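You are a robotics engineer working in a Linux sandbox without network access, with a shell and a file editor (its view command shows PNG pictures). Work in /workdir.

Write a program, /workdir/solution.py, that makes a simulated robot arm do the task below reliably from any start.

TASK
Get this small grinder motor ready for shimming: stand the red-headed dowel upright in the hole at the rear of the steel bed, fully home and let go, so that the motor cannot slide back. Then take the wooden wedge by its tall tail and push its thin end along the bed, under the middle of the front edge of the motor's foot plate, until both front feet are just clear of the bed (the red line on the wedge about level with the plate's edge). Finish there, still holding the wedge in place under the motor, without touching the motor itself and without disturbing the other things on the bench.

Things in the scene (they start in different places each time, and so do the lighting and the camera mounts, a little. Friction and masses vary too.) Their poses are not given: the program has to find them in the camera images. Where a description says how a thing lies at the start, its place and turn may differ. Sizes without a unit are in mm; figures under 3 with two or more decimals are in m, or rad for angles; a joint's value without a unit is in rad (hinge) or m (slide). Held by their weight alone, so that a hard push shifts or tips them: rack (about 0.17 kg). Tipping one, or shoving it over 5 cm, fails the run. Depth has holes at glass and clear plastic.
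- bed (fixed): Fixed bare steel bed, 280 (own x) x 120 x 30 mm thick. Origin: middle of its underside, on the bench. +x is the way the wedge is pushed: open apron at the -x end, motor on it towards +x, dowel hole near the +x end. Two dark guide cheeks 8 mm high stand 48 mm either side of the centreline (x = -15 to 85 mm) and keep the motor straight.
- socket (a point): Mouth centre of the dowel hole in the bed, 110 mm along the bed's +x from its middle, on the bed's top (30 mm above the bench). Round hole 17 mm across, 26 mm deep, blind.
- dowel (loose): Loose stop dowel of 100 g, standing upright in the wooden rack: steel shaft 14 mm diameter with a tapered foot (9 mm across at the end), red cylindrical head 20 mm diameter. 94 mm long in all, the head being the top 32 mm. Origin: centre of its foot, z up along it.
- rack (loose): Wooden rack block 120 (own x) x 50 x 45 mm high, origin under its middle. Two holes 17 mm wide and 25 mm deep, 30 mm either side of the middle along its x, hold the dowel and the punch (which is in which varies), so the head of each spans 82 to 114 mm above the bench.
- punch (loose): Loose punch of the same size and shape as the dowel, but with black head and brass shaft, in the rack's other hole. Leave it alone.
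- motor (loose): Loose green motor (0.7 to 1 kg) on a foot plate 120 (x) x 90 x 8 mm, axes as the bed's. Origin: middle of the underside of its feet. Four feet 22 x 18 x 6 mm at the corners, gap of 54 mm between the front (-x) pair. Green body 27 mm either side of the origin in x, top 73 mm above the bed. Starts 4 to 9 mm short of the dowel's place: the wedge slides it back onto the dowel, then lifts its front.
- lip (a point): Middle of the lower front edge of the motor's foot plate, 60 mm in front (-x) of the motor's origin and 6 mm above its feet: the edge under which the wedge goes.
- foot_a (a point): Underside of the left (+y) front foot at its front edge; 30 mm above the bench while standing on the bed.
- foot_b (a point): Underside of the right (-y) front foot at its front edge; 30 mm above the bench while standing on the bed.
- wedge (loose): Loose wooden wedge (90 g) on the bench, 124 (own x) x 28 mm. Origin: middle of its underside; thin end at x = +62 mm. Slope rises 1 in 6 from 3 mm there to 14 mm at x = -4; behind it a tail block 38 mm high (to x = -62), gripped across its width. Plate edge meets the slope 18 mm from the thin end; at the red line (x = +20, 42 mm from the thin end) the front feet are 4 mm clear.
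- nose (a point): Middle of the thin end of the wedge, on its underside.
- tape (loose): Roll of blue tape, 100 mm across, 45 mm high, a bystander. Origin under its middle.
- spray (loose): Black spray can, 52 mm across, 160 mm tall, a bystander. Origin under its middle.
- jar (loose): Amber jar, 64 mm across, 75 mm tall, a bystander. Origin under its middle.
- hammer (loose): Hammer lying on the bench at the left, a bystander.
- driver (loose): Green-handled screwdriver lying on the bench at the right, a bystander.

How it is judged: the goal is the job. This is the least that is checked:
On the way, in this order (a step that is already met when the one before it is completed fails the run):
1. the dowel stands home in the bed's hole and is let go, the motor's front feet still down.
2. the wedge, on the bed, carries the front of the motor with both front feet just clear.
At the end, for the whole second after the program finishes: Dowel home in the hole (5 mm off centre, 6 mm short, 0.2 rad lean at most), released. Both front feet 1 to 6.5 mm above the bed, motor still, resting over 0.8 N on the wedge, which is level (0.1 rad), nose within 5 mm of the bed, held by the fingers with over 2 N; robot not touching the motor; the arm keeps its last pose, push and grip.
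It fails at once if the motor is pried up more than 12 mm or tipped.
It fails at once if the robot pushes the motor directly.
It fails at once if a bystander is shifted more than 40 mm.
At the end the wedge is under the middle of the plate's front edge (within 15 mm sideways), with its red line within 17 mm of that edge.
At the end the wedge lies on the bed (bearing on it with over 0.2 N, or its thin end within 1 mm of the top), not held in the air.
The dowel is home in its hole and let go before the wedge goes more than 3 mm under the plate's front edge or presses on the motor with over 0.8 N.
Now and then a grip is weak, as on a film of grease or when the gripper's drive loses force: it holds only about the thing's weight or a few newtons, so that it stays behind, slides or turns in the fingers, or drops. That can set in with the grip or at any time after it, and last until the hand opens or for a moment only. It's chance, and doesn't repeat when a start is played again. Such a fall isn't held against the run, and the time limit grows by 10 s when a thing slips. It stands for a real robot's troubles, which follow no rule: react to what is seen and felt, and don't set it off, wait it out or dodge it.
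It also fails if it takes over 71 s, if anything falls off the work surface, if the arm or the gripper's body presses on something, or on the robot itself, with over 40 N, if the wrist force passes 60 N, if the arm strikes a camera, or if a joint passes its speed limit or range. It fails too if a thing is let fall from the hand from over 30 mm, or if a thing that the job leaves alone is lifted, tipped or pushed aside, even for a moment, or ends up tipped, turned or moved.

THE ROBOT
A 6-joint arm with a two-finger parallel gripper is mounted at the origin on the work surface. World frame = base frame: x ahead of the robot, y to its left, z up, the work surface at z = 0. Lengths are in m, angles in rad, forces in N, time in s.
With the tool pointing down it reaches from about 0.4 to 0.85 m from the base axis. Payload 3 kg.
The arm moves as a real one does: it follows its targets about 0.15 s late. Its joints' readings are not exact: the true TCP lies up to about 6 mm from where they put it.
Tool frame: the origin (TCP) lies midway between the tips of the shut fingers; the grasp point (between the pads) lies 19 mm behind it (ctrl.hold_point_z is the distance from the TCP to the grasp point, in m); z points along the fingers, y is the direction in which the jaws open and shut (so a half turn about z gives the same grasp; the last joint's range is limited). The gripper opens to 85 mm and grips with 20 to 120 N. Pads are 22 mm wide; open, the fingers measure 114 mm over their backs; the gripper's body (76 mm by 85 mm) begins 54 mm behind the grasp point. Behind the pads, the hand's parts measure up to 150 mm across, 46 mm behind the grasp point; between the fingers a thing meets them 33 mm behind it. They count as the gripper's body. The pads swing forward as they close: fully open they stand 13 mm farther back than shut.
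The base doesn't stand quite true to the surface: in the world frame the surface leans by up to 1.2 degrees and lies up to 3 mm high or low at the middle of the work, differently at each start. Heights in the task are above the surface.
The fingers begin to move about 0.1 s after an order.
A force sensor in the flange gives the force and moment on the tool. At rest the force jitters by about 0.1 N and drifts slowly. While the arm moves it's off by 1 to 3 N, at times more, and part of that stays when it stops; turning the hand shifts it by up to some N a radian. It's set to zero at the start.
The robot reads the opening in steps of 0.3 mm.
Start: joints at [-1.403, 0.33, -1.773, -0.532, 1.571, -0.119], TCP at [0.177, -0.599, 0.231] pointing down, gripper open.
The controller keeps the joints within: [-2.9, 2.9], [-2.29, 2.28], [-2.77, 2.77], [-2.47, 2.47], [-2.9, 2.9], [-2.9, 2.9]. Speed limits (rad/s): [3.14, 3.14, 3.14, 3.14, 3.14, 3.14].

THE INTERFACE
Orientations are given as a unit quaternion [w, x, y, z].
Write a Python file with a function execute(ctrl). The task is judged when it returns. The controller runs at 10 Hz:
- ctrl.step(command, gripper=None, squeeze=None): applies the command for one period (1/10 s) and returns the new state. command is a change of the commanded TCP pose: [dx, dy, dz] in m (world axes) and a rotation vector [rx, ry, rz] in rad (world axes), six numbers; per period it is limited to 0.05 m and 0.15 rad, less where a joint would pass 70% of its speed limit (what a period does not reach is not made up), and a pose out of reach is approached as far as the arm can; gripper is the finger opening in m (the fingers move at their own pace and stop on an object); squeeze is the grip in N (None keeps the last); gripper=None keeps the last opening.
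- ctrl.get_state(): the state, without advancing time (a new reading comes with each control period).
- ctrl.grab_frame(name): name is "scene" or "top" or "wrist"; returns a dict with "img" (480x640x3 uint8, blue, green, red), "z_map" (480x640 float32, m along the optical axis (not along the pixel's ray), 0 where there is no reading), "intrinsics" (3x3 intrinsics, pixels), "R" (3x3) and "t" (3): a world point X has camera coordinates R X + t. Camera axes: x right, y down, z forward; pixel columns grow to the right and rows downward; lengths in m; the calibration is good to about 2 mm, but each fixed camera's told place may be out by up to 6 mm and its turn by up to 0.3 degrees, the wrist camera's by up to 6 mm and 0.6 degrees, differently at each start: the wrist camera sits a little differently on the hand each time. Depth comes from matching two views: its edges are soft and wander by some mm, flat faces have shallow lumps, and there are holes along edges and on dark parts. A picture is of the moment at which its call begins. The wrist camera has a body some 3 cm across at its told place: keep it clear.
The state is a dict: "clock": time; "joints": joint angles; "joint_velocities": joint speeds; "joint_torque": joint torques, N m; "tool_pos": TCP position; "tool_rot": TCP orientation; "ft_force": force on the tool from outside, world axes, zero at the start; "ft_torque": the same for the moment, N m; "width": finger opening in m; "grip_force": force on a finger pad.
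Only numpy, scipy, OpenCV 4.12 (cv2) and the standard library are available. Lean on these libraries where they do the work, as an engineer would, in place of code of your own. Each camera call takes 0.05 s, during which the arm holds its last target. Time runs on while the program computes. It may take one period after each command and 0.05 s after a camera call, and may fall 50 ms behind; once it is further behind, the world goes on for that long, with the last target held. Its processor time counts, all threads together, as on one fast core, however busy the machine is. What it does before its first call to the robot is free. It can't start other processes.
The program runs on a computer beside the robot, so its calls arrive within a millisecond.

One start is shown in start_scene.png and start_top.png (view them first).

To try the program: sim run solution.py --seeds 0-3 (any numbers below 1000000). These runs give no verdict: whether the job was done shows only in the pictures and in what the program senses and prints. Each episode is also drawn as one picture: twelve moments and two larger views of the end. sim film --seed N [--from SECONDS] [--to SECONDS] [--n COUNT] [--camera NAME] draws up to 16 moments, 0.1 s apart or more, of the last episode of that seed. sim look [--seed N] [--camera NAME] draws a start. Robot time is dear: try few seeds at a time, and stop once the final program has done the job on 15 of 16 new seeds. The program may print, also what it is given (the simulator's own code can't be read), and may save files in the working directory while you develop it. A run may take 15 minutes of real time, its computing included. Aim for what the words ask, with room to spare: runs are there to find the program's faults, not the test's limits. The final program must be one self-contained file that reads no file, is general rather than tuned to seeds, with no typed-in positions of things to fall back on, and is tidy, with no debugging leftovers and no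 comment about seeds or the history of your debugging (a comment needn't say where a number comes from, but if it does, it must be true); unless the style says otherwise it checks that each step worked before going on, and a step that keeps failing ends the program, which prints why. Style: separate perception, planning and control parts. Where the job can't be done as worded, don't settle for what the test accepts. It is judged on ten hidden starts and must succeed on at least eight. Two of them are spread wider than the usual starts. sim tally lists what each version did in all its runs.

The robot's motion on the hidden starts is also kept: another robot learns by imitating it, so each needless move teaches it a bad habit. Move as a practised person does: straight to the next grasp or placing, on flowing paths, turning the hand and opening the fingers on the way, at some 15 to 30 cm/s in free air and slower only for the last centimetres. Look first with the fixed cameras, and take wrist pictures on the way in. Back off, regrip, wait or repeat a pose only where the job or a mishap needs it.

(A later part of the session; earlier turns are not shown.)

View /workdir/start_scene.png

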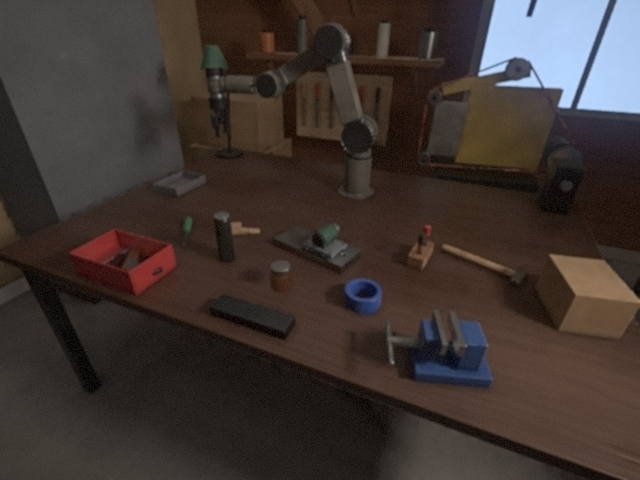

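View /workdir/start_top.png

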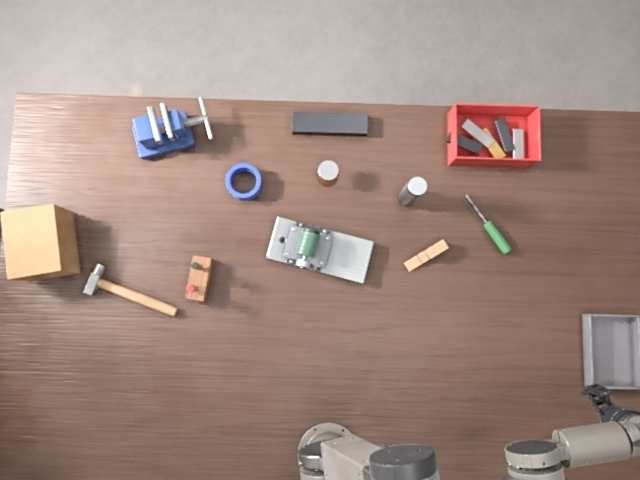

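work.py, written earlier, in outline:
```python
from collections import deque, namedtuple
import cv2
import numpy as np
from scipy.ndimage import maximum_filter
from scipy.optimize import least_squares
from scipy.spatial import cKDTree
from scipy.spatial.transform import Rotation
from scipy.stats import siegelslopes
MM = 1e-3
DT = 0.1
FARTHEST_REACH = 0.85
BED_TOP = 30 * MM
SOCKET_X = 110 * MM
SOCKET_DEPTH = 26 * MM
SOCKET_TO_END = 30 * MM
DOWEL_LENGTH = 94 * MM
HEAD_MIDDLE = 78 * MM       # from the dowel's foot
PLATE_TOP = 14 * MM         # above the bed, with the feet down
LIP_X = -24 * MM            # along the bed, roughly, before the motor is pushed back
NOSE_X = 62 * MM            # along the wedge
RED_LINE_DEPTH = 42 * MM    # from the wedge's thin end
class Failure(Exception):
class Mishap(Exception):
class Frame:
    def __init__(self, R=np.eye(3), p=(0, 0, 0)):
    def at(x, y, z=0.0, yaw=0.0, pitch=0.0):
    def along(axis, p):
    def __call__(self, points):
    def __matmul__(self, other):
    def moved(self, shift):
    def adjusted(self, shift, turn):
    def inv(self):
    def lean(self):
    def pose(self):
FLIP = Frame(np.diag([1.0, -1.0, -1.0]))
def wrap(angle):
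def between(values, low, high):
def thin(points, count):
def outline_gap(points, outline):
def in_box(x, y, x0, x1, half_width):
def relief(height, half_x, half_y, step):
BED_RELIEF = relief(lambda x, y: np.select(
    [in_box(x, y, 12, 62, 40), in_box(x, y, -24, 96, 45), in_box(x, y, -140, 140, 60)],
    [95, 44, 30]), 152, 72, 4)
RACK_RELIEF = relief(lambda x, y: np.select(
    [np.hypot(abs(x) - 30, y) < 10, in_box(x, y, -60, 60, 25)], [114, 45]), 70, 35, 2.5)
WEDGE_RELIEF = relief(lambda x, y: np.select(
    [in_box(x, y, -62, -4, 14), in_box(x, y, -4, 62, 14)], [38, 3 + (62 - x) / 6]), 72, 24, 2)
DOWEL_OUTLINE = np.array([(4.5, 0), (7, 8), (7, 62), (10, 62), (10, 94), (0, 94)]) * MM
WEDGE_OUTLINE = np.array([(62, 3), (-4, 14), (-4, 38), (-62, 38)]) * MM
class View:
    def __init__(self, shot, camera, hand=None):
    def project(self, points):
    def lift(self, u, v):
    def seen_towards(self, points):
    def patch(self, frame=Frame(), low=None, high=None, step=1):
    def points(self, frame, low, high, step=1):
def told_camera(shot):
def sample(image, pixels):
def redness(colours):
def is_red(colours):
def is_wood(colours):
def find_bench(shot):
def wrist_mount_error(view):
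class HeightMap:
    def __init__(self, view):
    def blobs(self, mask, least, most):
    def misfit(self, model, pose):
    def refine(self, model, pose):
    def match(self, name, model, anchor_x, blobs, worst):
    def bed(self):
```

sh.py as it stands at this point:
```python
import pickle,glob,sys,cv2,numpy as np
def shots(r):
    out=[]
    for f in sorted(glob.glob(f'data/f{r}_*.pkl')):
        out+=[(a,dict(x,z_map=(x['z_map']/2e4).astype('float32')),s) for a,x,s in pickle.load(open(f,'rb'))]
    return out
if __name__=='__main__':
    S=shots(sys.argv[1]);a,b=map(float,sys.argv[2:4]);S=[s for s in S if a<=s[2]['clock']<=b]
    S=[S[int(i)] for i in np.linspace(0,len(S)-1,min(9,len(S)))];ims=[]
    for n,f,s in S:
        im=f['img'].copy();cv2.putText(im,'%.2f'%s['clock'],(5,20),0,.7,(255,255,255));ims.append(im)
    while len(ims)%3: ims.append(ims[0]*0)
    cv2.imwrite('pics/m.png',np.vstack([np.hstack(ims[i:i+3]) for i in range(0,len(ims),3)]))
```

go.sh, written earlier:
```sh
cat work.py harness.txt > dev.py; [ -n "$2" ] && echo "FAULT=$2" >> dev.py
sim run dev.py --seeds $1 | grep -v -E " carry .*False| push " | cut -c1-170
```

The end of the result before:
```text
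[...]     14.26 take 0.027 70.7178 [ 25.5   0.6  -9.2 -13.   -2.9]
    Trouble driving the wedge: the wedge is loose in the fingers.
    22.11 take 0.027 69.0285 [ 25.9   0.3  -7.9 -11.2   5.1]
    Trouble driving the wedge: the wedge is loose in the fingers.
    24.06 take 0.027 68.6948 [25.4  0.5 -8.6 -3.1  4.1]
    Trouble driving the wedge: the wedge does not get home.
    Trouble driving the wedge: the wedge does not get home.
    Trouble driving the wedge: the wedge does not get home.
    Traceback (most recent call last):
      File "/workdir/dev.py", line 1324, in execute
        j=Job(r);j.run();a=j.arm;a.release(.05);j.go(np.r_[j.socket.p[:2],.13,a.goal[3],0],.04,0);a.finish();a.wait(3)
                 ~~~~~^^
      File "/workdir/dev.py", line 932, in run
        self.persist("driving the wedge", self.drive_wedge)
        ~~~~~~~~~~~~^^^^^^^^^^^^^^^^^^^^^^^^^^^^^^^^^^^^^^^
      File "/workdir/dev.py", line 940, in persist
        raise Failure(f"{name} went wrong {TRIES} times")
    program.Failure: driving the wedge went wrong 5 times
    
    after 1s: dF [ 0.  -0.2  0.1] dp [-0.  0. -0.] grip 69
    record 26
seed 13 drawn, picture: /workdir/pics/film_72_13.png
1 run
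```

```bash
cd /workdir; wc -l work.py; cat > t10.py <<'E'
import work
from work import *
from sh import shots
work.dbg=lambda*a:0
np.set_printoptions(precision=2,suppress=True,linewidth=150)
class C:
    def __init__(s,S): s.S=S
    def grab_frame(s,n): return s.S[0 if n=='top' else 1][1]
    def get_state(s): return s.S[1][2]
A,B,S=shots(24),shots(25),shots(26)
k=[i for i,s in enumerate(S) if s[2]['clock']>24][0]
cv2.imwrite('pics/m.png',np.vstack([np.hstack([A[-1][1]['img'],B[-1][1]['img']]),np.hstack([S[k][1]['img'],S[k+40][1]['img']])]))
j=Job(C(S));j.arm.state=S[k][2];v=j.arm.view(S[k][1]);j.lip=see_plate(v,j.lip)[0];j.held=WEDGE_GRIP.inv
for n,f,s in S[k-14:k+45:2]:
    j.arm.state=s;v=j.arm.view(f);h=j.see_wedge_in_hand(v);l,lf=see_plate(v,j.lip);j.held=h or j.held;j.lip=l or j.lip
    print(round(s['clock'],2),j.nose(v.hand)*1e3,h and h.pose*1e3,l and lf*1e3,s['ft_force'],round(s['grip_force']))
E
python3 t10.py
```

View /workdir/pics/m.png

```text
1299 work.py
19.81 [18.39 -0.38  0.1 ] [25.49  0.16 -9.07  6.52 -2.99] [0.65 0.19] [ 4.17 -4.33  0.94] 70
20.11 [25.96 -0.51  0.03] [25.53  0.16 -8.98  6.52 -5.92] [1.74 1.45] [ 4.05 -5.67  6.76] 71
20.41 [33.13  0.    0.09] [25.52  0.16 -8.95  6.52 -6.08] [3.12 2.62] [ 4.95 -5.56  5.4 ] 71
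21.21 [33.9   0.77 -0.11] [19.94  0.17 -8.38  6.52 -2.52] [3.06 2.56] [ 5.08 -1.23 -0.14] 0
22.11 [33.55 -0.23  0.15] [25.9   0.17 -7.82  6.52  4.32] [3.24 2.72] [ 5.25 -1.79 -1.89] 69
22.41 [33.47 -0.58  0.1 ] [25.83  0.17 -8.39  6.52  2.45] [3.11 2.68] [ 4.25 -1.47 -0.51] 11
22.71 [33.84 -0.43  0.04] [19.91  0.17 -8.38  6.52  5.25] [3.04 2.66] [ 6.08 -2.6  -0.59] 11
24.01 [33.68 -1.06  0.08] [25.41  0.18 -8.59  6.52  3.05] [3.08 2.64] [ 4.91 -0.52  3.26] 69
24.21 [33.55 -0.94  0.05] [25.44  0.18 -8.6   6.52  3.22] [3.03 2.65] [4.54 0.06 3.16] 69
24.51 [35.25 -1.    0.14] [25.48  0.19 -8.42  6.52 -2.21] [3.37 3.01] [ 4.73 -5.17  5.93] 69
24.81 [38.52 -0.31  0.03] [25.48  0.18 -8.54  6.52  1.89] [3.73 3.48] [ 3.93 -5.34  6.71] 69
25.11 [39.31 -0.24  0.05] [25.52  0.19 -8.51  6.52  0.02] [3.9  3.48] [ 4.17 -5.25  6.86] 69
25.41 [39.28  0.03  0.03] [25.43  0.19 -8.53  6.52 -1.28] [3.91 3.53] [ 4.28 -5.36  7.43] 69
25.71 [39.43 -0.19  0.03] [25.51  0.19 -8.53  6.52 -0.27] [3.84 3.57] [ 4.08 -5.67  7.31] 69
26.01 [39.42 -0.16  0.04] [25.52  0.19 -8.53  6.51  0.53] [3.92 3.55] [ 4.32 -5.28  7.37] 69
26.31 [39.41 -0.02 -0.03] [25.43  0.19 -8.58  6.51  2.43] [3.88 3.61] [ 4.26 -5.21  7.55] 69
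26.61 [39.34 -0.17 -0.05] [25.45  0.19 -8.61  6.51  1.91] [3.99 3.54] [ 3.95 -5.56  7.45] 69
26.91 [39.31 -0.02  0.04] [25.39  0.19 -8.53  6.51  2.08] [3.95 3.65] [ 3.93 -5.21  7.55] 69
27.21 [39.41 -0.39  0.02] [25.52  0.19 -8.56  6.51  1.01] [4.   3.62] [ 4.12 -5.07  7.25] 69
27.51 [39.43 -0.27  0.03] [25.56  0.19 -8.51  6.51 -0.72] [3.89 3.56] [ 4.42 -5.36  7.41] 69
27.81 [39.45 -0.26  0.03] [25.52  0.19 -8.57  6.51  0.4 ] [3.98 3.58] [ 4.18 -5.2   7.41] 69
28.11 [39.19 -0.02  0.08] [25.42  0.2  -8.48  6.51 -0.43] [3.93 3.55] [ 4.41 -5.09  7.46] 69
28.41 [39.25 -0.31 -0.07] [25.47  0.2  -8.63  6.51  4.16] [3.92 3.57] [ 3.96 -5.11  7.42] 69
28.71 [39.34 -0.15  0.05] [25.52  0.2  -8.54  6.51  2.53] [4.04 3.57] [ 4.19 -5.44  7.64] 69
29.01 [39.47 -0.18  0.06] [25.53  0.2  -8.5   6.51 -1.03] [3.92 3.62] [ 3.98 -5.15  7.6 ] 69
29.31 [39.25 -0.18 -0.05] [25.36  0.2  -8.59  6.51  3.36] [3.91 3.57] [ 4.15 -5.27  7.64] 69
29.61 [39.29 -0.31  0.08] [25.5   0.2  -8.5   6.51  2.83] [3.94 3.57] [ 4.25 -5.48  7.77] 69
29.91 [39.34 -0.03  0.  ] [25.4   0.2  -8.59  6.51  1.37] [3.88 3.58] [ 4.09 -5.53  7.31] 69
30.21 [39.26 -0.17  0.01] [25.46  0.2  -8.58  6.51  2.36] [3.91 3.68] [ 4.43 -5.15  7.44] 69
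30.51 [39.51 -0.16  0.1 ] [25.54  0.21 -8.44  6.51 -1.41] [3.83 3.59] [ 3.96 -5.21  7.46] 69
```

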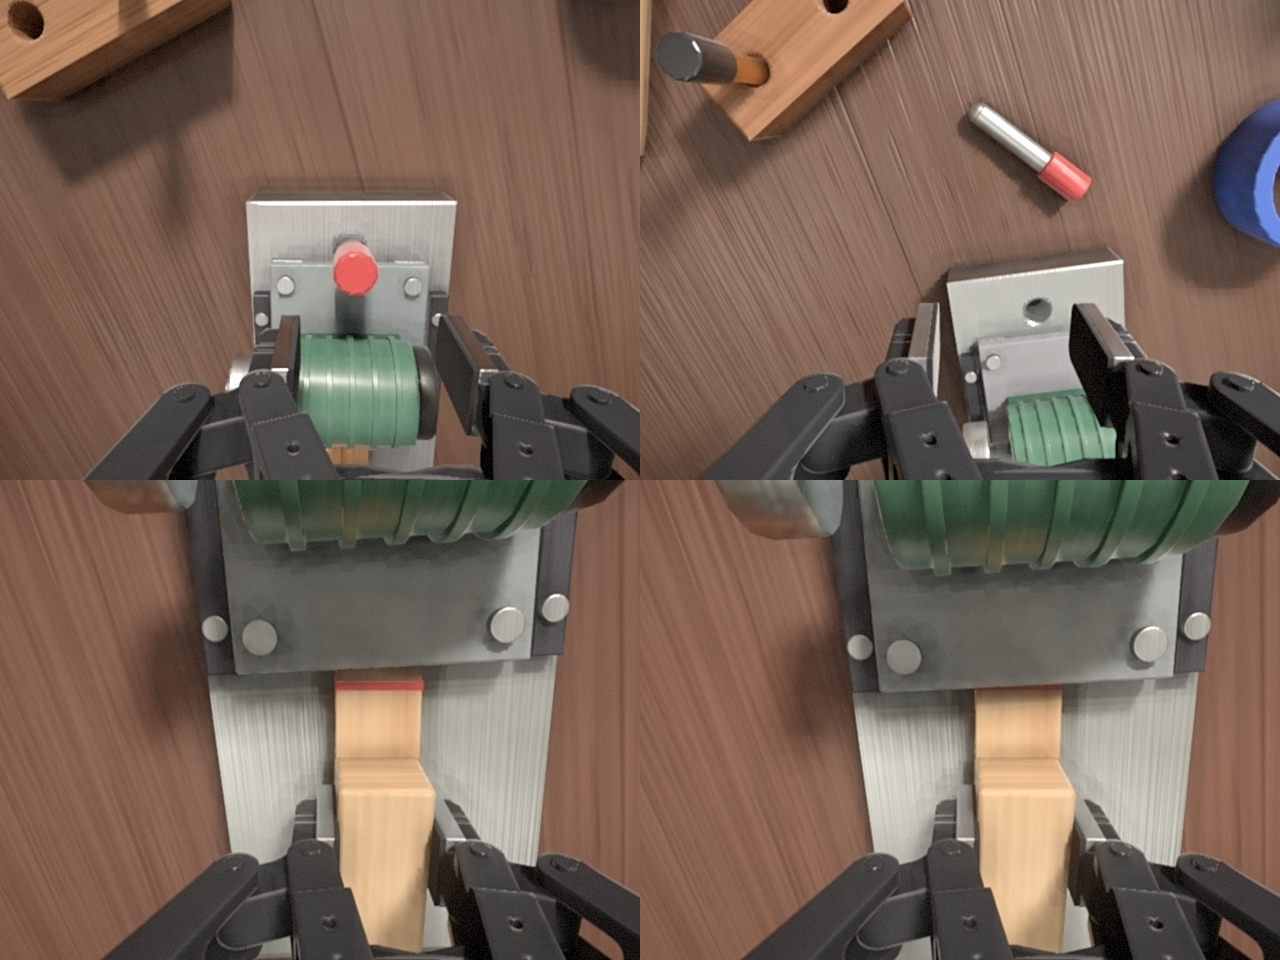

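```bash
cd /workdir; wc -l work.py; sed -n 1,660p work.py
```

```bash
cd /workdir; sed -n 661,1000p work.py
```

```bash
cd /workdir; sed -n 1001,1300p work.py; cat go.sh harness.txt ed.py
```

```text
1299 work.py
"""Stand the stop dowel in the bed's hole, then push the wedge under the motor's foot plate.

The parts are geometry, perception, planning, control and the job that ties them together.
Poses are in the bench frame (the world frame, levelled so that the bench is z = 0) unless a
name says otherwise. A hand pose is the vector (x, y, z, yaw, pitch) of the TCP.
"""
from collections import deque, namedtuple

import cv2
import numpy as np
from scipy.ndimage import maximum_filter
from scipy.optimize import least_squares
from scipy.spatial import cKDTree
from scipy.spatial.transform import Rotation
from scipy.stats import siegelslopes

cv2.setNumThreads(1)

MM = 1e-3
DT = 0.1

FARTHEST_REACH = 0.85
BED_TOP = 30 * MM
SOCKET_X = 110 * MM
SOCKET_DEPTH = 26 * MM
SOCKET_TO_END = 30 * MM
DOWEL_LENGTH = 94 * MM
HEAD_MIDDLE = 78 * MM       # from the dowel's foot
PLATE_TOP = 14 * MM         # above the bed, with the feet down
LIP_X = -24 * MM            # along the bed, roughly, before the motor is pushed back
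NOSE_X = 62 * MM            # along the wedge
RED_LINE_DEPTH = 42 * MM    # from the wedge's thin end


class Failure(Exception):
    """The job cannot go on; the message says why."""


class Mishap(Exception):
    """A try went wrong and may be made again; the message says how."""


# ---------------------------------------------------------------------------------- geometry

class Frame:
    """A rigid transform; calling it maps points from its own axes to its parent's."""

    def __init__(self, R=np.eye(3), p=(0, 0, 0)):
        self.R, self.p = np.asarray(R, float), np.asarray(p, float)

    @staticmethod
    def at(x, y, z=0.0, yaw=0.0, pitch=0.0):
        cy, sy, cp, sp = np.cos(yaw), np.sin(yaw), np.cos(pitch), np.sin(pitch)
        return Frame([[cy * cp, -sy, cy * sp], [sy * cp, cy, sy * sp], [-sp, 0, cp]], (x, y, z))

    @staticmethod
    def along(axis, p):
        """The frame at p that is tipped by the least turn to have its z along a unit axis."""
        hinge = np.array([-axis[1], axis[0], 0])
        turn = hinge * np.arccos(np.clip(axis[2], -1, 1)) / max(np.linalg.norm(hinge), 1e-9)
        return Frame(Rotation.from_rotvec(turn).as_matrix(), p)

    def __call__(self, points):
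        return np.asarray(points) @ self.R.T + self.p

    def __matmul__(self, other):
        return Frame(self.R @ other.R, self(other.p))

    def moved(self, shift):
        return Frame(self.R, self.p + shift)

    def adjusted(self, shift, turn):
        """Shifted and turned (by a rotation vector) in its own axes."""
        return self @ Frame(Rotation.from_rotvec(turn).as_matrix(), shift)

    @property
    def inv(self):
        return Frame(self.R.T, -self.R.T @ self.p)

    @property
    def lean(self):
        return np.arccos(np.clip(self.R[2, 2], -1, 1))

    @property
    def pose(self):
        """(x, y, z, yaw, pitch), leaving out any roll."""
        yaw = np.arctan2(-self.R[0, 1], self.R[1, 1])
        return np.r_[self.p, yaw, np.arctan2(-self.R[2, 0], self.R[2, 2])]


# The hand frame is the tool frame turned over: z up along the hand, x towards the wrist camera.
FLIP = Frame(np.diag([1.0, -1.0, -1.0]))


def wrap(angle):
    return (angle + np.pi) % (2 * np.pi) - np.pi


def between(values, low, high):
    return (values >= low) & (values <= high)


def thin(points, count):
    return points[::max(1, len(points) // count)]


def outline_gap(points, outline):
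    """Signed distance of 2-D points from a polyline."""
    start, edge = outline[:-1], np.diff(outline, axis=0)
    rel = points[:, None] - start
    along = np.clip((rel * edge).sum(-1) / (edge * edge).sum(-1), 0, 1)
    gap = np.linalg.norm(rel - along[..., None] * edge, axis=-1)
    side = np.sign(rel[..., 0] * edge[:, 1] - rel[..., 1] * edge[:, 0])
    return np.take_along_axis(gap * side, gap.argmin(1)[:, None], 1)[:, 0]


# -------------------------------------------------------------------------------- perception

def in_box(x, y, x0, x1, half_width):
    return between(x, x0, x1) & (abs(y) <= half_width)


def relief(height, half_x, half_y, step):
    """Points of a thing's upper surface and of the ground round it, from a function in mm."""
    x, y = np.mgrid[step / 2 - half_x:half_x:step, step / 2 - half_y:half_y:step].reshape(2, -1)
    return np.c_[x, y, height(x, y)] * MM


BED_RELIEF = relief(lambda x, y: np.select(
    [in_box(x, y, 12, 62, 40), in_box(x, y, -24, 96, 45), in_box(x, y, -140, 140, 60)],
    [95, 44, 30]), 152, 72, 4)
RACK_RELIEF = relief(lambda x, y: np.select(
    [np.hypot(abs(x) - 30, y) < 10, in_box(x, y, -60, 60, 25)], [114, 45]), 70, 35, 2.5)
WEDGE_RELIEF = relief(lambda x, y: np.select(
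    [in_box(x, y, -62, -4, 14), in_box(x, y, -4, 62, 14)], [38, 3 + (62 - x) / 6]), 72, 24, 2)
DOWEL_OUTLINE = np.array([(4.5, 0), (7, 8), (7, 62), (10, 62), (10, 94), (0, 94)]) * MM
WEDGE_OUTLINE = np.array([(62, 3), (-4, 14), (-4, 38), (-62, 38)]) * MM


class View:
    """A picture with depth; camera is the camera's frame, hand the hand's frame at the time."""

    def __init__(self, shot, camera, hand=None):
        self.img, self.depth, self.K = shot["img"], shot["z_map"], shot["intrinsics"]
        self.camera, self.hand = camera, hand

    def project(self, points):
        local = self.camera.inv(points)
        return local[..., :2] / np.maximum(local[..., 2:], MM) * self.K.diagonal()[:2] + self.K[:2, 2]

    def lift(self, u, v):
        """Points, in camera axes, of whole-numbered pixels; NaN where there is no reading."""
        z = self.depth[v, u]
        z = np.where(z > 0, z, np.nan)
        return np.stack([(u - self.K[0, 2]) / self.K[0, 0] * z, (v - self.K[1, 2]) / self.K[1, 1] * z, z], -1)

    def seen_towards(self, points):
        """What the camera sees on its lines of sight to the points."""
        u, v = np.clip(self.project(points).round(), 0, np.subtract(self.depth.shape[::-1], 1)).astype(int).T
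        return self.camera(self.lift(u, v))

    def patch(self, frame=Frame(), low=None, high=None, step=1):
        """Points (in frame) and colours of the pixels that show a box, or of all pixels."""
        (u0, v0), (u1, v1) = (0, 0), self.depth.shape[::-1]
        if low is not None:
            corners = self.project(frame(np.array(np.meshgrid(*zip(low, high))).reshape(3, -1).T))
            u0, v0 = np.clip(corners.min(0), 0, (u1 - 2, v1 - 2)).astype(int)
            u1, v1 = np.clip(corners.max(0), (u0 + 2, v0 + 2), (u1, v1)).astype(int)
        window = np.s_[v0:v1:step, u0:u1:step]
        v, u = np.mgrid[window]
        return (frame.inv @ self.camera)(self.lift(u, v)), self.img[window]

    def points(self, frame, low, high, step=1):
        """The points (in frame) that lie in a box given in mm, and their colours."""
        low, high = np.multiply(low, MM), np.multiply(high, MM)
        points, colours = self.patch(frame, low, high, step)
        inside = between(points, low, high).all(-1)
        return points[inside], colours[inside]


def told_camera(shot):
    return Frame(shot["R"], shot["t"]).inv


def sample(image, pixels):
    return cv2.remap(image, np.float32(pixels)[None], None, cv2.INTER_LINEAR,
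                     borderMode=cv2.BORDER_REPLICATE)[0]


def redness(colours):
    """About 0.5 for red paint, under 0.2 for wood, steel and brass."""
    blue, green, red = np.moveaxis(np.float32(colours), -1, 0)
    return (red - green - 1.5 * abs(green - blue)) / (red + 10)


def is_red(colours):
    return redness(colours) > 0.24


def is_wood(colours):
    return colours[..., 2] > 1.2 * colours[..., 0]


def find_bench(shot):
    """The bench frame in the world, from a fixed camera's picture."""
    points, _ = View(shot, told_camera(shot)).points(Frame(), (300, -500, -40), (850, 500, 40), 4)
    terms = np.c_[points[:, :2], np.ones(len(points))]
    keep = abs(points[:, 2] - np.median(points[:, 2])) < 15 * MM
    for tolerance in (10, 7, 6):
        plane = np.linalg.lstsq(terms[keep], points[keep, 2], rcond=None)[0]
        keep = abs(terms @ plane - points[:, 2]) < tolerance * MM
    return Frame(Rotation.from_rotvec([plane[1], -plane[0], 0]).as_matrix(), (0, 0, plane[2]))


def wrist_mount_error(view):
    """What to add to the wrist camera's told place (hand axes), from the wide-open pads."""
    points, _ = view.patch(view.hand)
    rough = cv2.morphologyEx(view.depth, cv2.MORPH_GRADIENT, np.ones((3, 3))) > 5 * MM
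    points = points[~rough & between(points[..., 2], -5 * MM, 36 * MM)]
    fronts, faces = [], []
    for side in (-1, 1):
        pad = points[(points[:, 1] * side > 30 * MM) & (abs(points[:, 0]) < 25 * MM)]
        if len(pad) < 200:
            raise Failure("the wrist camera does not see the finger pads")
        x, y = pad[:, 0] - np.percentile(pad[:, 0], 85), pad[:, 1] * side
        y = y - np.percentile(y, 15)
        fronts.append(np.median(pad[(x > -1.5 * MM) & between(y, 1.5 * MM, 5 * MM), 0]))
        faces.append(pad[between(x, -16 * MM, -3 * MM) & (y < 3 * MM)])
    tip = np.percentile(faces[0][:, 2], 3) - 2.4 * MM    # the smooth part ends short of the tip
    seen = [np.mean(fronts), np.mean([np.median(face[:, 1]) for face in faces]), tip]
    return np.array([11 * MM, 0, 13 * MM]) - seen


class HeightMap:
    """Heights above the bench for each pixel of a view, and the things they show."""

    def __init__(self, view):
        self.view = view
        self.points, _ = view.patch()
        x, y, z = np.moveaxis(self.points, -1, 0)
        read = np.float32(view.depth > 0)
        self.height = (cv2.blur(np.float32(np.nan_to_num(z)), (3, 3))
                       / np.maximum(cv2.blur(read, (3, 3)), 0.05))
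        self.in_reach = between(x, 0.2, 0.95) & (abs(y) < 0.7)

    def blobs(self, mask, least, most):
        """Point sets of the connected parts of a mask whose area is within limits (mm^2)."""
        mask = mask & self.in_reach
        closed = cv2.morphologyEx(np.uint8(mask), cv2.MORPH_CLOSE, np.ones((3, 3), np.uint8))
        count, labels = cv2.connectedComponents(closed)
        pixel_area = (self.view.depth[mask] / self.view.K[0, 0] / MM) ** 2
        labels, points = labels[mask], self.points[mask]
        areas = np.bincount(labels, pixel_area, count)
        return [points[labels == i] for i in np.flatnonzero(between(areas, least, most))]

    def misfit(self, model, pose):
        points = Frame.at(*pose)(model)
        error = sample(self.height, self.view.project(points)) - points[:, 2]
        return np.minimum(abs(error), 30 * MM).mean()

    def refine(self, model, pose):
        """Slide and turn a relief from pose (x, y, z, yaw) to where it fits best."""
        moves = np.diag([1, 1, 0, 1.5 / model[:, 0].max()])[[0, 1, 3]] * MM
        best = self.misfit(model, pose)
        for size in (4, 2, 1, 0.5):
            for _ in range(12):
                trials = pose + size * np.vstack([moves, -moves])
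                misfits = [self.misfit(model, trial) for trial in trials]
                if min(misfits) >= best:
                    break
                best, pose = min(misfits), trials[np.argmin(misfits)]
        return Frame.at(*pose), best

    def match(self, name, model, anchor_x, blobs, worst):
        """The frame of the relief that has its point (anchor_x, 0) on one of the blobs."""
        trials = [np.r_[blob[:, :2].mean(0) - anchor_x * np.array([np.cos(yaw), np.sin(yaw)]), 0, yaw]
                  for blob in blobs for yaw in np.arange(-np.pi, np.pi, np.pi / 18)]
        if trials:
            frame, misfit = self.refine(model, min(trials, key=lambda t: self.misfit(model[::5], t)))
            if misfit < worst:
                return frame
        raise Failure(f"the {name} is not to be seen")

    def bed(self):
        """The middle of the bed's top."""
        green = cv2.inRange(cv2.cvtColor(self.view.img, cv2.COLOR_BGR2HSV), (40, 25, 0), (95, 255, 255))
        motors = self.blobs((green > 0) & (self.height > 70 * MM), 400, 15000)
        return self.match("bed", BED_RELIEF, 37 * MM, motors, 11 * MM).moved((0, 0, BED_TOP))

    def racked_dowel(self):
        """The foot of the dowel, with x along the rack."""
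        rack = self.match("rack", RACK_RELIEF, 30 * MM,
                          self.blobs(self.height > 75 * MM, 60, 1000), 16 * MM)
        heads = rack(np.array([(30, 0, 114), (-30, 0, 114)]) * MM)
        colours = sample(cv2.blur(self.view.img, (3, 3)), self.view.project(heads))
        return Frame(rack.R, heads[redness(colours).argmax()] - (0, 0, DOWEL_LENGTH))

    def wedge(self):
        """The wedge. Its slope is hardly above the depth noise, so colour helps to tell its ends."""
        def colour(frame, x0, x1):
            part = WEDGE_RELIEF[in_box(*WEDGE_RELIEF.T[:2] / MM, x0, x1, 8)]
            return np.median(sample(self.view.img, self.view.project(frame(part))), 0)

        def unlikeness(frame):
            slope, tail = colour(frame, 5, 55), colour(frame, -55, -10)
            return np.linalg.norm(slope - tail) / np.linalg.norm(tail)

        tall = self.height > 24 * MM
        tails = self.blobs(tall, 600, 3500) + self.blobs(tall & is_wood(self.view.img), 600, 3500)
        frame = self.match("wedge", WEDGE_RELIEF, -33 * MM, tails, 11 * MM)
        turned = frame @ Frame.at(-66 * MM, 0, 0, np.pi)
        fits = [self.refine(WEDGE_RELIEF, way.pose[:4]) for way in (frame, turned)]
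        return min(fits, key=lambda fit: fit[1] + 20 * MM * unlikeness(fit[0]))[0]

    def red_heads(self):
        """Points of each red patch that is about as large as the dowel's head."""
        return self.blobs(is_red(self.view.img) & between(self.height, 6 * MM, 0.13), 120, 1300)

    def wooden_things(self):
        """Points of each piece of wood that is about as large as the wedge."""
        level = np.median(self.height[abs(self.height) < 10 * MM])
        return self.blobs(is_wood(self.view.img) & between(self.height - level, 4 * MM, 0.11), 1500, 5500)

    def obstacles(self):
        """Points of whatever stands on the bench, the arm and the hand left out."""
        solid = (cv2.erode(self.height, np.ones((2, 2))) > 12 * MM) & (self.view.depth > 0.17)
        keep = solid & self.in_reach & (self.points[..., 2] < 0.19)
        return np.c_[self.points[keep][:, :2], np.minimum(self.points[..., 2], self.height + MM)[keep]]


def dowel_gaps(dowel, points):
    local = dowel.inv(points)
    return outline_gap(np.c_[np.hypot(local[:, 0], local[:, 1]), local[:, 2]], DOWEL_OUTLINE) / MM


def fit_dowel(view, frame, head, points, axes):
    """The dowel, in frame, that has the red points head, fits points and lies near one of the axes."""
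    if len(head) < 40:
        return None
    eye, centre = frame.inv(view.camera.p), head.mean(0)
    centre = centre + 8 * MM * (centre - eye) / np.linalg.norm(centre - eye)
    head, to_foot = thin(head, 120), Frame(p=(0, 0, -HEAD_MIDDLE))

    def shaft_gaps(dowel):
        """How far off the shaft's near side is what the camera sees along it."""
        spine = dowel(np.outer(np.arange(6, 60, 6) * MM, (0, 0, 1)))
        seen = frame.inv(view.seen_towards(frame(spine)))
        in_front = np.linalg.norm(seen - eye, axis=1) < np.linalg.norm(spine - eye, axis=1)
        return np.where(in_front, np.fmin(abs(dowel_gaps(dowel, seen)), 6), 6)

    def misfit(axis):
        dowel = Frame.along(axis, centre) @ to_foot
        return np.minimum(abs(dowel_gaps(dowel, head)), 6).mean() + shaft_gaps(dowel).mean()

    def adjusted(params):
        return start.adjusted(params[:3], [*params[3:], 0]) @ to_foot

    start, params = Frame.along(min(axes, key=misfit), centre), np.zeros(5)
    points = thin(points, 2000)
    for gate in (6, 2.5):
        near = thin(points[abs(dowel_gaps(adjusted(params), points)) < gate], 250)
        if len(near) < 60:
            return None
        params = least_squares(lambda p: dowel_gaps(adjusted(p), near), params, loss="cauchy",
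                               f_scale=gate / 4, x_scale=[MM, MM, MM, 0.02, 0.02], max_nfev=8).x
    dowel = adjusted(params)
    fits = np.median(abs(dowel_gaps(dowel, head))) < 1.2 and (shaft_gaps(dowel) < 2).sum() >= 4
    return dowel if fits else None


def see_dowel(view, guess):
    """The dowel, if it rests about as guess says."""
    points, colours = view.points(guess, (-30, -30, 0), (30, 30, 120), 2)
    head = guess(points[is_red(colours) & (points[:, 2] > 45 * MM)])
    points = guess(points)
    return fit_dowel(view, Frame(), head[head[:, 2] > 5 * MM], points[points[:, 2] > 5 * MM], [guess.R[:, 2]])


def see_fallen_dowel(view):
    """The dowel, however it rests, anywhere in the picture."""
    axes = [Frame.at(0, 0, 0, yaw, lean).R[:, 2] for lean in (0.1, 0.7, 1.1, 1.5, 1.9)
            for yaw in np.arange(0, 2 * np.pi, np.pi / 12)]
    for head in HeightMap(view).red_heads():
        around = Frame(p=head.mean(0) * (1, 1, 0))
        points = around(view.points(around, (-90, -90, 5), (90, 90, 130), 2)[0])
        dowel = fit_dowel(view, Frame(), head, points, axes)
        if dowel:
            return dowel
    return None


def see_held_dowel(view, before):
    """The dowel's frame in the hand, where it lay as before says; None if it is not seen."""
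    points, colours = view.points(view.hand, (-40, -8, -100), (90, 8, 48), 2)
    head = points[is_red(colours) & (points[:, 2] > -35 * MM)]
    axes = [Frame.at(0, 0, 0, 0, before.pose[4] + turn).R[:, 2] for turn in np.arange(-0.45, 0.5, 0.15)]
    return fit_dowel(view, view.hand, head, points, axes)


def see_socket(view, guess):
    """The mouth of the hole near guess, from the bed's end and sides, since the dowel hides it."""
    points, _ = view.points(guess, (-10, -78, -12), (48, 78, 12))
    if len(points) < 2000:
        return None
    level = np.median(points[:, 2])
    x, y, _ = points[abs(points[:, 2] - level) < 2 * MM].T
    wings = [x[between(y * side, 20 * MM, 45 * MM)] for side in (-1, 1)]
    if min(map(len, wings)) < 300:
        return None
    ends = [np.percentile(wing, 99) + 0.4 * MM for wing in wings]
    strip = y[between(np.mean(ends) - x, 5 * MM, 25 * MM)]
    if len(strip) < 500 or abs(ends[0] - ends[1]) > 4 * MM:
        return None
    right, left = np.percentile(strip, (0.5, 99.5))
    if abs(left - right - 117 * MM) > 3 * MM:
        return None
    return guess @ Frame(p=(np.mean(ends) - SOCKET_TO_END, (left + right) / 2, level))


def see_wedge(view, guess):
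    """The wedge, if it stands on its underside about as guess says."""
    points, _ = view.points(guess, (-58, -10, 24), (-8, 10, 52), 2)
    if len(points) < 40:
        return None
    start = np.r_[guess.p[:2], guess.p[2] + np.median(points[:, 2]) - 38 * MM, guess.pose[3]]
    frame, misfit = HeightMap(view).refine(WEDGE_RELIEF, start)
    return frame if misfit < 5 * MM else None


def see_fallen_wedge(view):
    """The wedge, level or askew, anywhere in the picture."""
    def gaps(params, start, points):
        local = start.adjusted(params[:3], params[3:]).inv(points)
        side = np.maximum(abs(local[:, 1]) - 14 * MM, 0)
        depth = -outline_gap(local[:, ::2], WEDGE_OUTLINE)
        return np.where(depth > 0, np.minimum(depth, abs(abs(local[:, 1]) - 14 * MM)), np.hypot(depth, side)) / MM

    best, least = None, 1.3
    for points in HeightMap(view).wooden_things():
        points = thin(points, 250)
        _, size, angle = cv2.minAreaRect(np.float32(points[:, :2] / MM))
        if not 80 < max(size) < 140 or np.linalg.norm(points.mean(0)) > FARTHEST_REACH:
            continue
        yaw = np.radians(angle) + (size[1] > size[0]) * np.pi / 2
        for turn in (0, np.pi):
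            for pitch in (-0.35, 0, 0.35):
                start = Frame.at(*points.mean(0), yaw + turn, pitch) @ Frame(p=(8 * MM, 0, -25 * MM))
                fit = least_squares(gaps, np.zeros(6), args=(start, points), loss="soft_l1",
                                    x_scale=[MM] * 3 + [0.02] * 3, max_nfev=20)
                misfit = np.minimum(fit.fun, 4).mean()
                if misfit < least:
                    best, least = start.adjusted(fit.x[:3], fit.x[3:]), misfit
    return best if best and best.lean < 0.7 else None


def see_held_wedge(view, before, reach):
    """The wedge's frame in the hand, from its part behind x = reach; None if it is not seen.
    The pads can hold it askew; where too little shows to tell, the skew is as in before."""
    points, _ = view.points(view.hand, (-45, -45, -75), (110, 45, 48), 2)
    middle = points[(abs(points[:, 1]) < 7 * MM) & (points[:, 0] < 55 * MM)]
    tail = thin(middle[(abs(middle[:, 0]) < 12 * MM) & (middle[:, 2] > -2 * MM)], 80)
    if len(tail) < 10:
        return None
    slope, level = siegelslopes(tail[:, 2], tail[:, 0])
    top = middle[abs(middle[:, 2] - level - slope * middle[:, 0]) < 2.5 * MM]
    if len(top) < 20:
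        return None
    corner = np.percentile(top[:, 0], 98)
    wedge = Frame.at(corner, 0, level + slope * corner, 0, -np.arctan(slope)) @ Frame(p=(4 * MM, 0, -38 * MM))

    local = wedge.inv(thin(points[points[:, 2] > wedge((40 * MM, 0, 3 * MM))[2]], 4000))
    local = local[(abs(outline_gap(local[:, ::2], WEDGE_OUTLINE)) < 2.5 * MM) & (local[:, 0] < reach)]
    spine = []
    for x in np.array([-13, 6, 15, 24, 33]) * MM:
        row = local[abs(local[:, 0] - x) < 3 * MM, 1]
        if len(row) > 20 and between(np.ptp(np.percentile(row, (2, 98))), 23 * MM, 31 * MM):
            spine.append((x, np.percentile(row, (2, 98)).mean()))
    if len(spine) >= 4:
        skew, offset = np.polyfit(*np.transpose(spine), 1)
    else:
        skew, offset = np.tan(before.pose[3]), before.p[1]
    wedge = wedge @ Frame.at(0, offset, 0, np.arctan(skew))

    def gaps(params, cloud):
        local = Frame.at(params[0], 0, params[1], 0, params[2]).inv(cloud)
        return outline_gap(local[:, ::2], WEDGE_OUTLINE) / MM

    local = wedge.inv(points)
    local = thin(local[(abs(local[:, 1]) < 9 * MM) & (local[:, 0] < reach)], 400)
    near = local[abs(gaps(np.zeros(3), local)) < 5]
    if len(near) < 80:
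        return None
    fit = least_squares(gaps, np.zeros(3), args=(near,), loss="cauchy", f_scale=0.7,
                        x_scale=[MM, MM, 0.02], max_nfev=10)
    fitting = near[abs(fit.fun) < 1.5]
    if len(fitting) < 80 or between(fitting[:, 0], 0, 14 * MM).sum() < 8:
        return None
    return wedge @ Frame.at(fit.x[0], 0, fit.x[1], 0, fit.x[2])


def see_apron(view, guess):
    """The point guess, before the motor, put at the height of the bed; None if that is not seen."""
    points, _ = view.points(guess, (-55, -50, -10), (-12, 50, 9), 2)
    heights = points[abs(points[:, 1]) > 24 * MM, 2]
    return guess @ Frame(p=(0, 0, np.median(heights))) if len(heights) > 100 else None


def see_plate(view, guess):
    """The point of the bed under the middle of the plate's front edge, near guess, and how far
    the two front feet are off the bed; (None, None) if the edge is not in sight."""
    apron = see_apron(view, guess)
    if not apron:
        return None, None
    x, y, z = view.points(apron, (-20, -62, 11.5), (35, 62, 28), 2)[0].T
    edges, lifts = [], []
    for side in (-1, 1):
        wing = between(y * side, 22 * MM, 38 * MM)
        if wing.sum() < 60:
            return None, None
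        edges.append(np.percentile(x[wing], 2))
        lifts.append(np.median(z[wing & (x < edges[-1] + 6 * MM)]) - PLATE_TOP)
    front = y[between(x - max(edges), 1 * MM, 6 * MM)]
    if len(front) < 50 or abs(edges[0] - edges[1]) > 6 * MM:
        return None, None
    right, left = np.percentile(front, (1, 99))
    if abs(left - right - 88 * MM) > 7 * MM:
        return None, None
    return apron @ Frame(p=(np.mean(edges), (left + right) / 2, 0)), np.array(lifts)


# ---------------------------------------------------------------------------------- planning

FREE_SPEED = 0.29
CARRY_SPEED = 0.25
RISE_SPEED = 0.18
INSERT_SPEED = 0.04
TURN_SPEED = 1.2
NEAREST_REACH = 0.44
LAST_JOINT_LIMIT = 2.87
MARGIN = 14 * MM

DOWEL_GRIP = Frame(p=(0, 0, 57 * MM))           # the hand in an upright dowel's frame
WEDGE_GRIP = Frame(p=(-26 * MM, 0, 8 * MM))     # the hand in the wedge's frame
LYING_GRIP_ANGLE = 0.72                         # between the hand and a dowel picked up lying


def shell(*boxes):
    """Points that fill boxes (x from, x to, y from, y to, z from, z to) given in mm."""
    def span(low, high):
        return np.linspace(low, high, int(np.ceil((high - low) / 12)) + 1)

    return np.vstack([np.array(np.meshgrid(span(*box[:2]), span(*box[2:4]), span(*box[4:]))).reshape(3, -1).T
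                      for box in boxes]) * MM


HAND = shell((-11, 11, -36, 36, 0, 40),         # fingers
             (-16, 16, -70, 70, 48, 96),        # knuckles
             (-38, 38, -44, 44, 70, 94),        # body
             (58, 93, -20, 35, 124, 148))       # camera
DOWEL_SHELL = shell((-7, 7, -7, 7, 0, 94))
WEDGE_SHELL = shell((-62, 62, -14, 14, 0, 6), (-62, -4, -14, 14, 14, 38))


class Terrain:
    """A grid of the greatest heights on the bench, for keeping clear of things."""

    CELL = 4 * MM
    CORNER = np.array([0.0, -0.9])
    SHAPE = (280, 450)

    def __init__(self, points):
        self.heights = np.zeros(self.SHAPE)
        np.maximum.at(self.heights, self.cells(points), points[:, 2])

    def cells(self, points):
        index = np.clip((points[:, :2] - self.CORNER) // self.CELL, 0, np.subtract(self.SHAPE, 1))
        return tuple(index.astype(int).T)

    def clear_heights(self, poses, body, margin):
        """For each hand pose, the TCP height at which the body's points keep the margin."""
        grown = maximum_filter(self.heights, 2 * int(margin / self.CELL) + 1)
        placed = (Frame.at(*pose[:2], 0, *pose[3:])(body) for pose in poses)
        return np.array([(grown[self.cells(points)] - points[:, 2]).max() + margin for points in placed])


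def ease(ticks, ramp):
    """Shares of a move for each tick: a smooth start and stop about a steady middle."""
    shares = np.convolve(np.ones(max(1, ticks - ramp + 1)), np.hanning(ramp + 2)[1:-1])
    return shares / shares.sum()


def stroke(change, speed):
    """Steps that make a change of hand pose in a straight line."""
    length, turn = np.linalg.norm(change[:3]), np.linalg.norm(change[3:])
    steady = max(length / speed, turn / TURN_SPEED) / DT
    ramp = 7 if length > 45 * MM or turn > 0.3 else 4
    return np.outer(ease(int(np.ceil(steady)) + ramp - 1, ramp), change)


def spread(change):
    """The size of a change of hand pose, height aside, with turns counted at the hand's edge."""
    return np.linalg.norm(change * np.array([1, 1, 0, 0.06, 0.06]), axis=-1)


def upward(height):
    return np.array([0, 0, height, 0, 0])


def overlay(steps, more, delay=0):
    """The sum of two sequences of steps, the second starting delay ticks later."""
    total = np.zeros((max(len(steps), delay + len(more)), 5))
    total[:len(steps)] += steps
    total[delay:delay + len(more)] += more
    return total


def last_joint(pose):
    """The last joint's angle for a hand pose; the hand hangs 74 mm beside the arm's plane."""
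    hand = Frame.at(*pose)
    x, y, _ = hand((0, 0, 0.26))
    heading = np.arctan2(y, x) - np.arcsin(74 * MM / max(np.hypot(x, y), 0.1))
    local = (Frame.at(0, 0, 0, -heading) @ hand).R
    level = heading - pose[3]
    return level + wrap(-np.arctan2(local[1, 0], local[1, 1]) - level)


def within_turn(pose, near, period=2 * np.pi):
    """The pose with the equivalent yaw nearest to near that the last joint reaches, or nearly."""
    turns = period * np.arange(-4, 5)
    angles = last_joint(pose) - turns
    excess = angles - np.clip(angles, -LAST_JOINT_LIMIT, LAST_JOINT_LIMIT)
    best = np.argmin(30 * abs(excess) + abs(pose[3] + turns - near))
    return pose + np.array([0, 0, 0, turns[best] + excess[best], 0])


def dowel_approach(dowel, yaw):
    """The racked dowel's frame, turned as far towards yaw as keeps the fingers off the punch."""
    offset = wrap(2 * (dowel.pose[3] - yaw + 0.8)) / 2 - 0.8
    return Frame.at(*dowel.p, yaw + offset - np.clip(offset, -0.65, 0.65))


def lying_dowel_grasp(dowel, near):
    """A slanted grasp of the head from which the hand can swing the dowel upright."""
    axis, head = dowel.R[:, 2], dowel((0, 0, HEAD_MIDDLE))
    pitch = min(0, LYING_GRIP_ANGLE - dowel.lean)
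    hand = Frame.at(*head, np.arctan2(-axis[1], -axis[0]), pitch)
    tip = hand((0, 0, -19 * MM))
    corner = hand((-11 * MM, 0, -19 * MM))
    if corner[2] < head[2] - 8 * MM and dowel.lean > 1.2:
        tip = tip + head - corner - (0, 0, 8 * MM)
    return within_turn(np.r_[tip, hand.pose[3], pitch], near)


def holding_at(target, held, yaw):
    """The hand pose that puts a held thing level at the point target, heading along yaw."""
    turn = (Frame.at(0, 0, 0, yaw) @ held.inv).pose[3:]
    return within_turn(np.r_[target - Frame.at(0, 0, 0, *turn)(held.p), turn], yaw)


def level_path(start, goal, speed):
```

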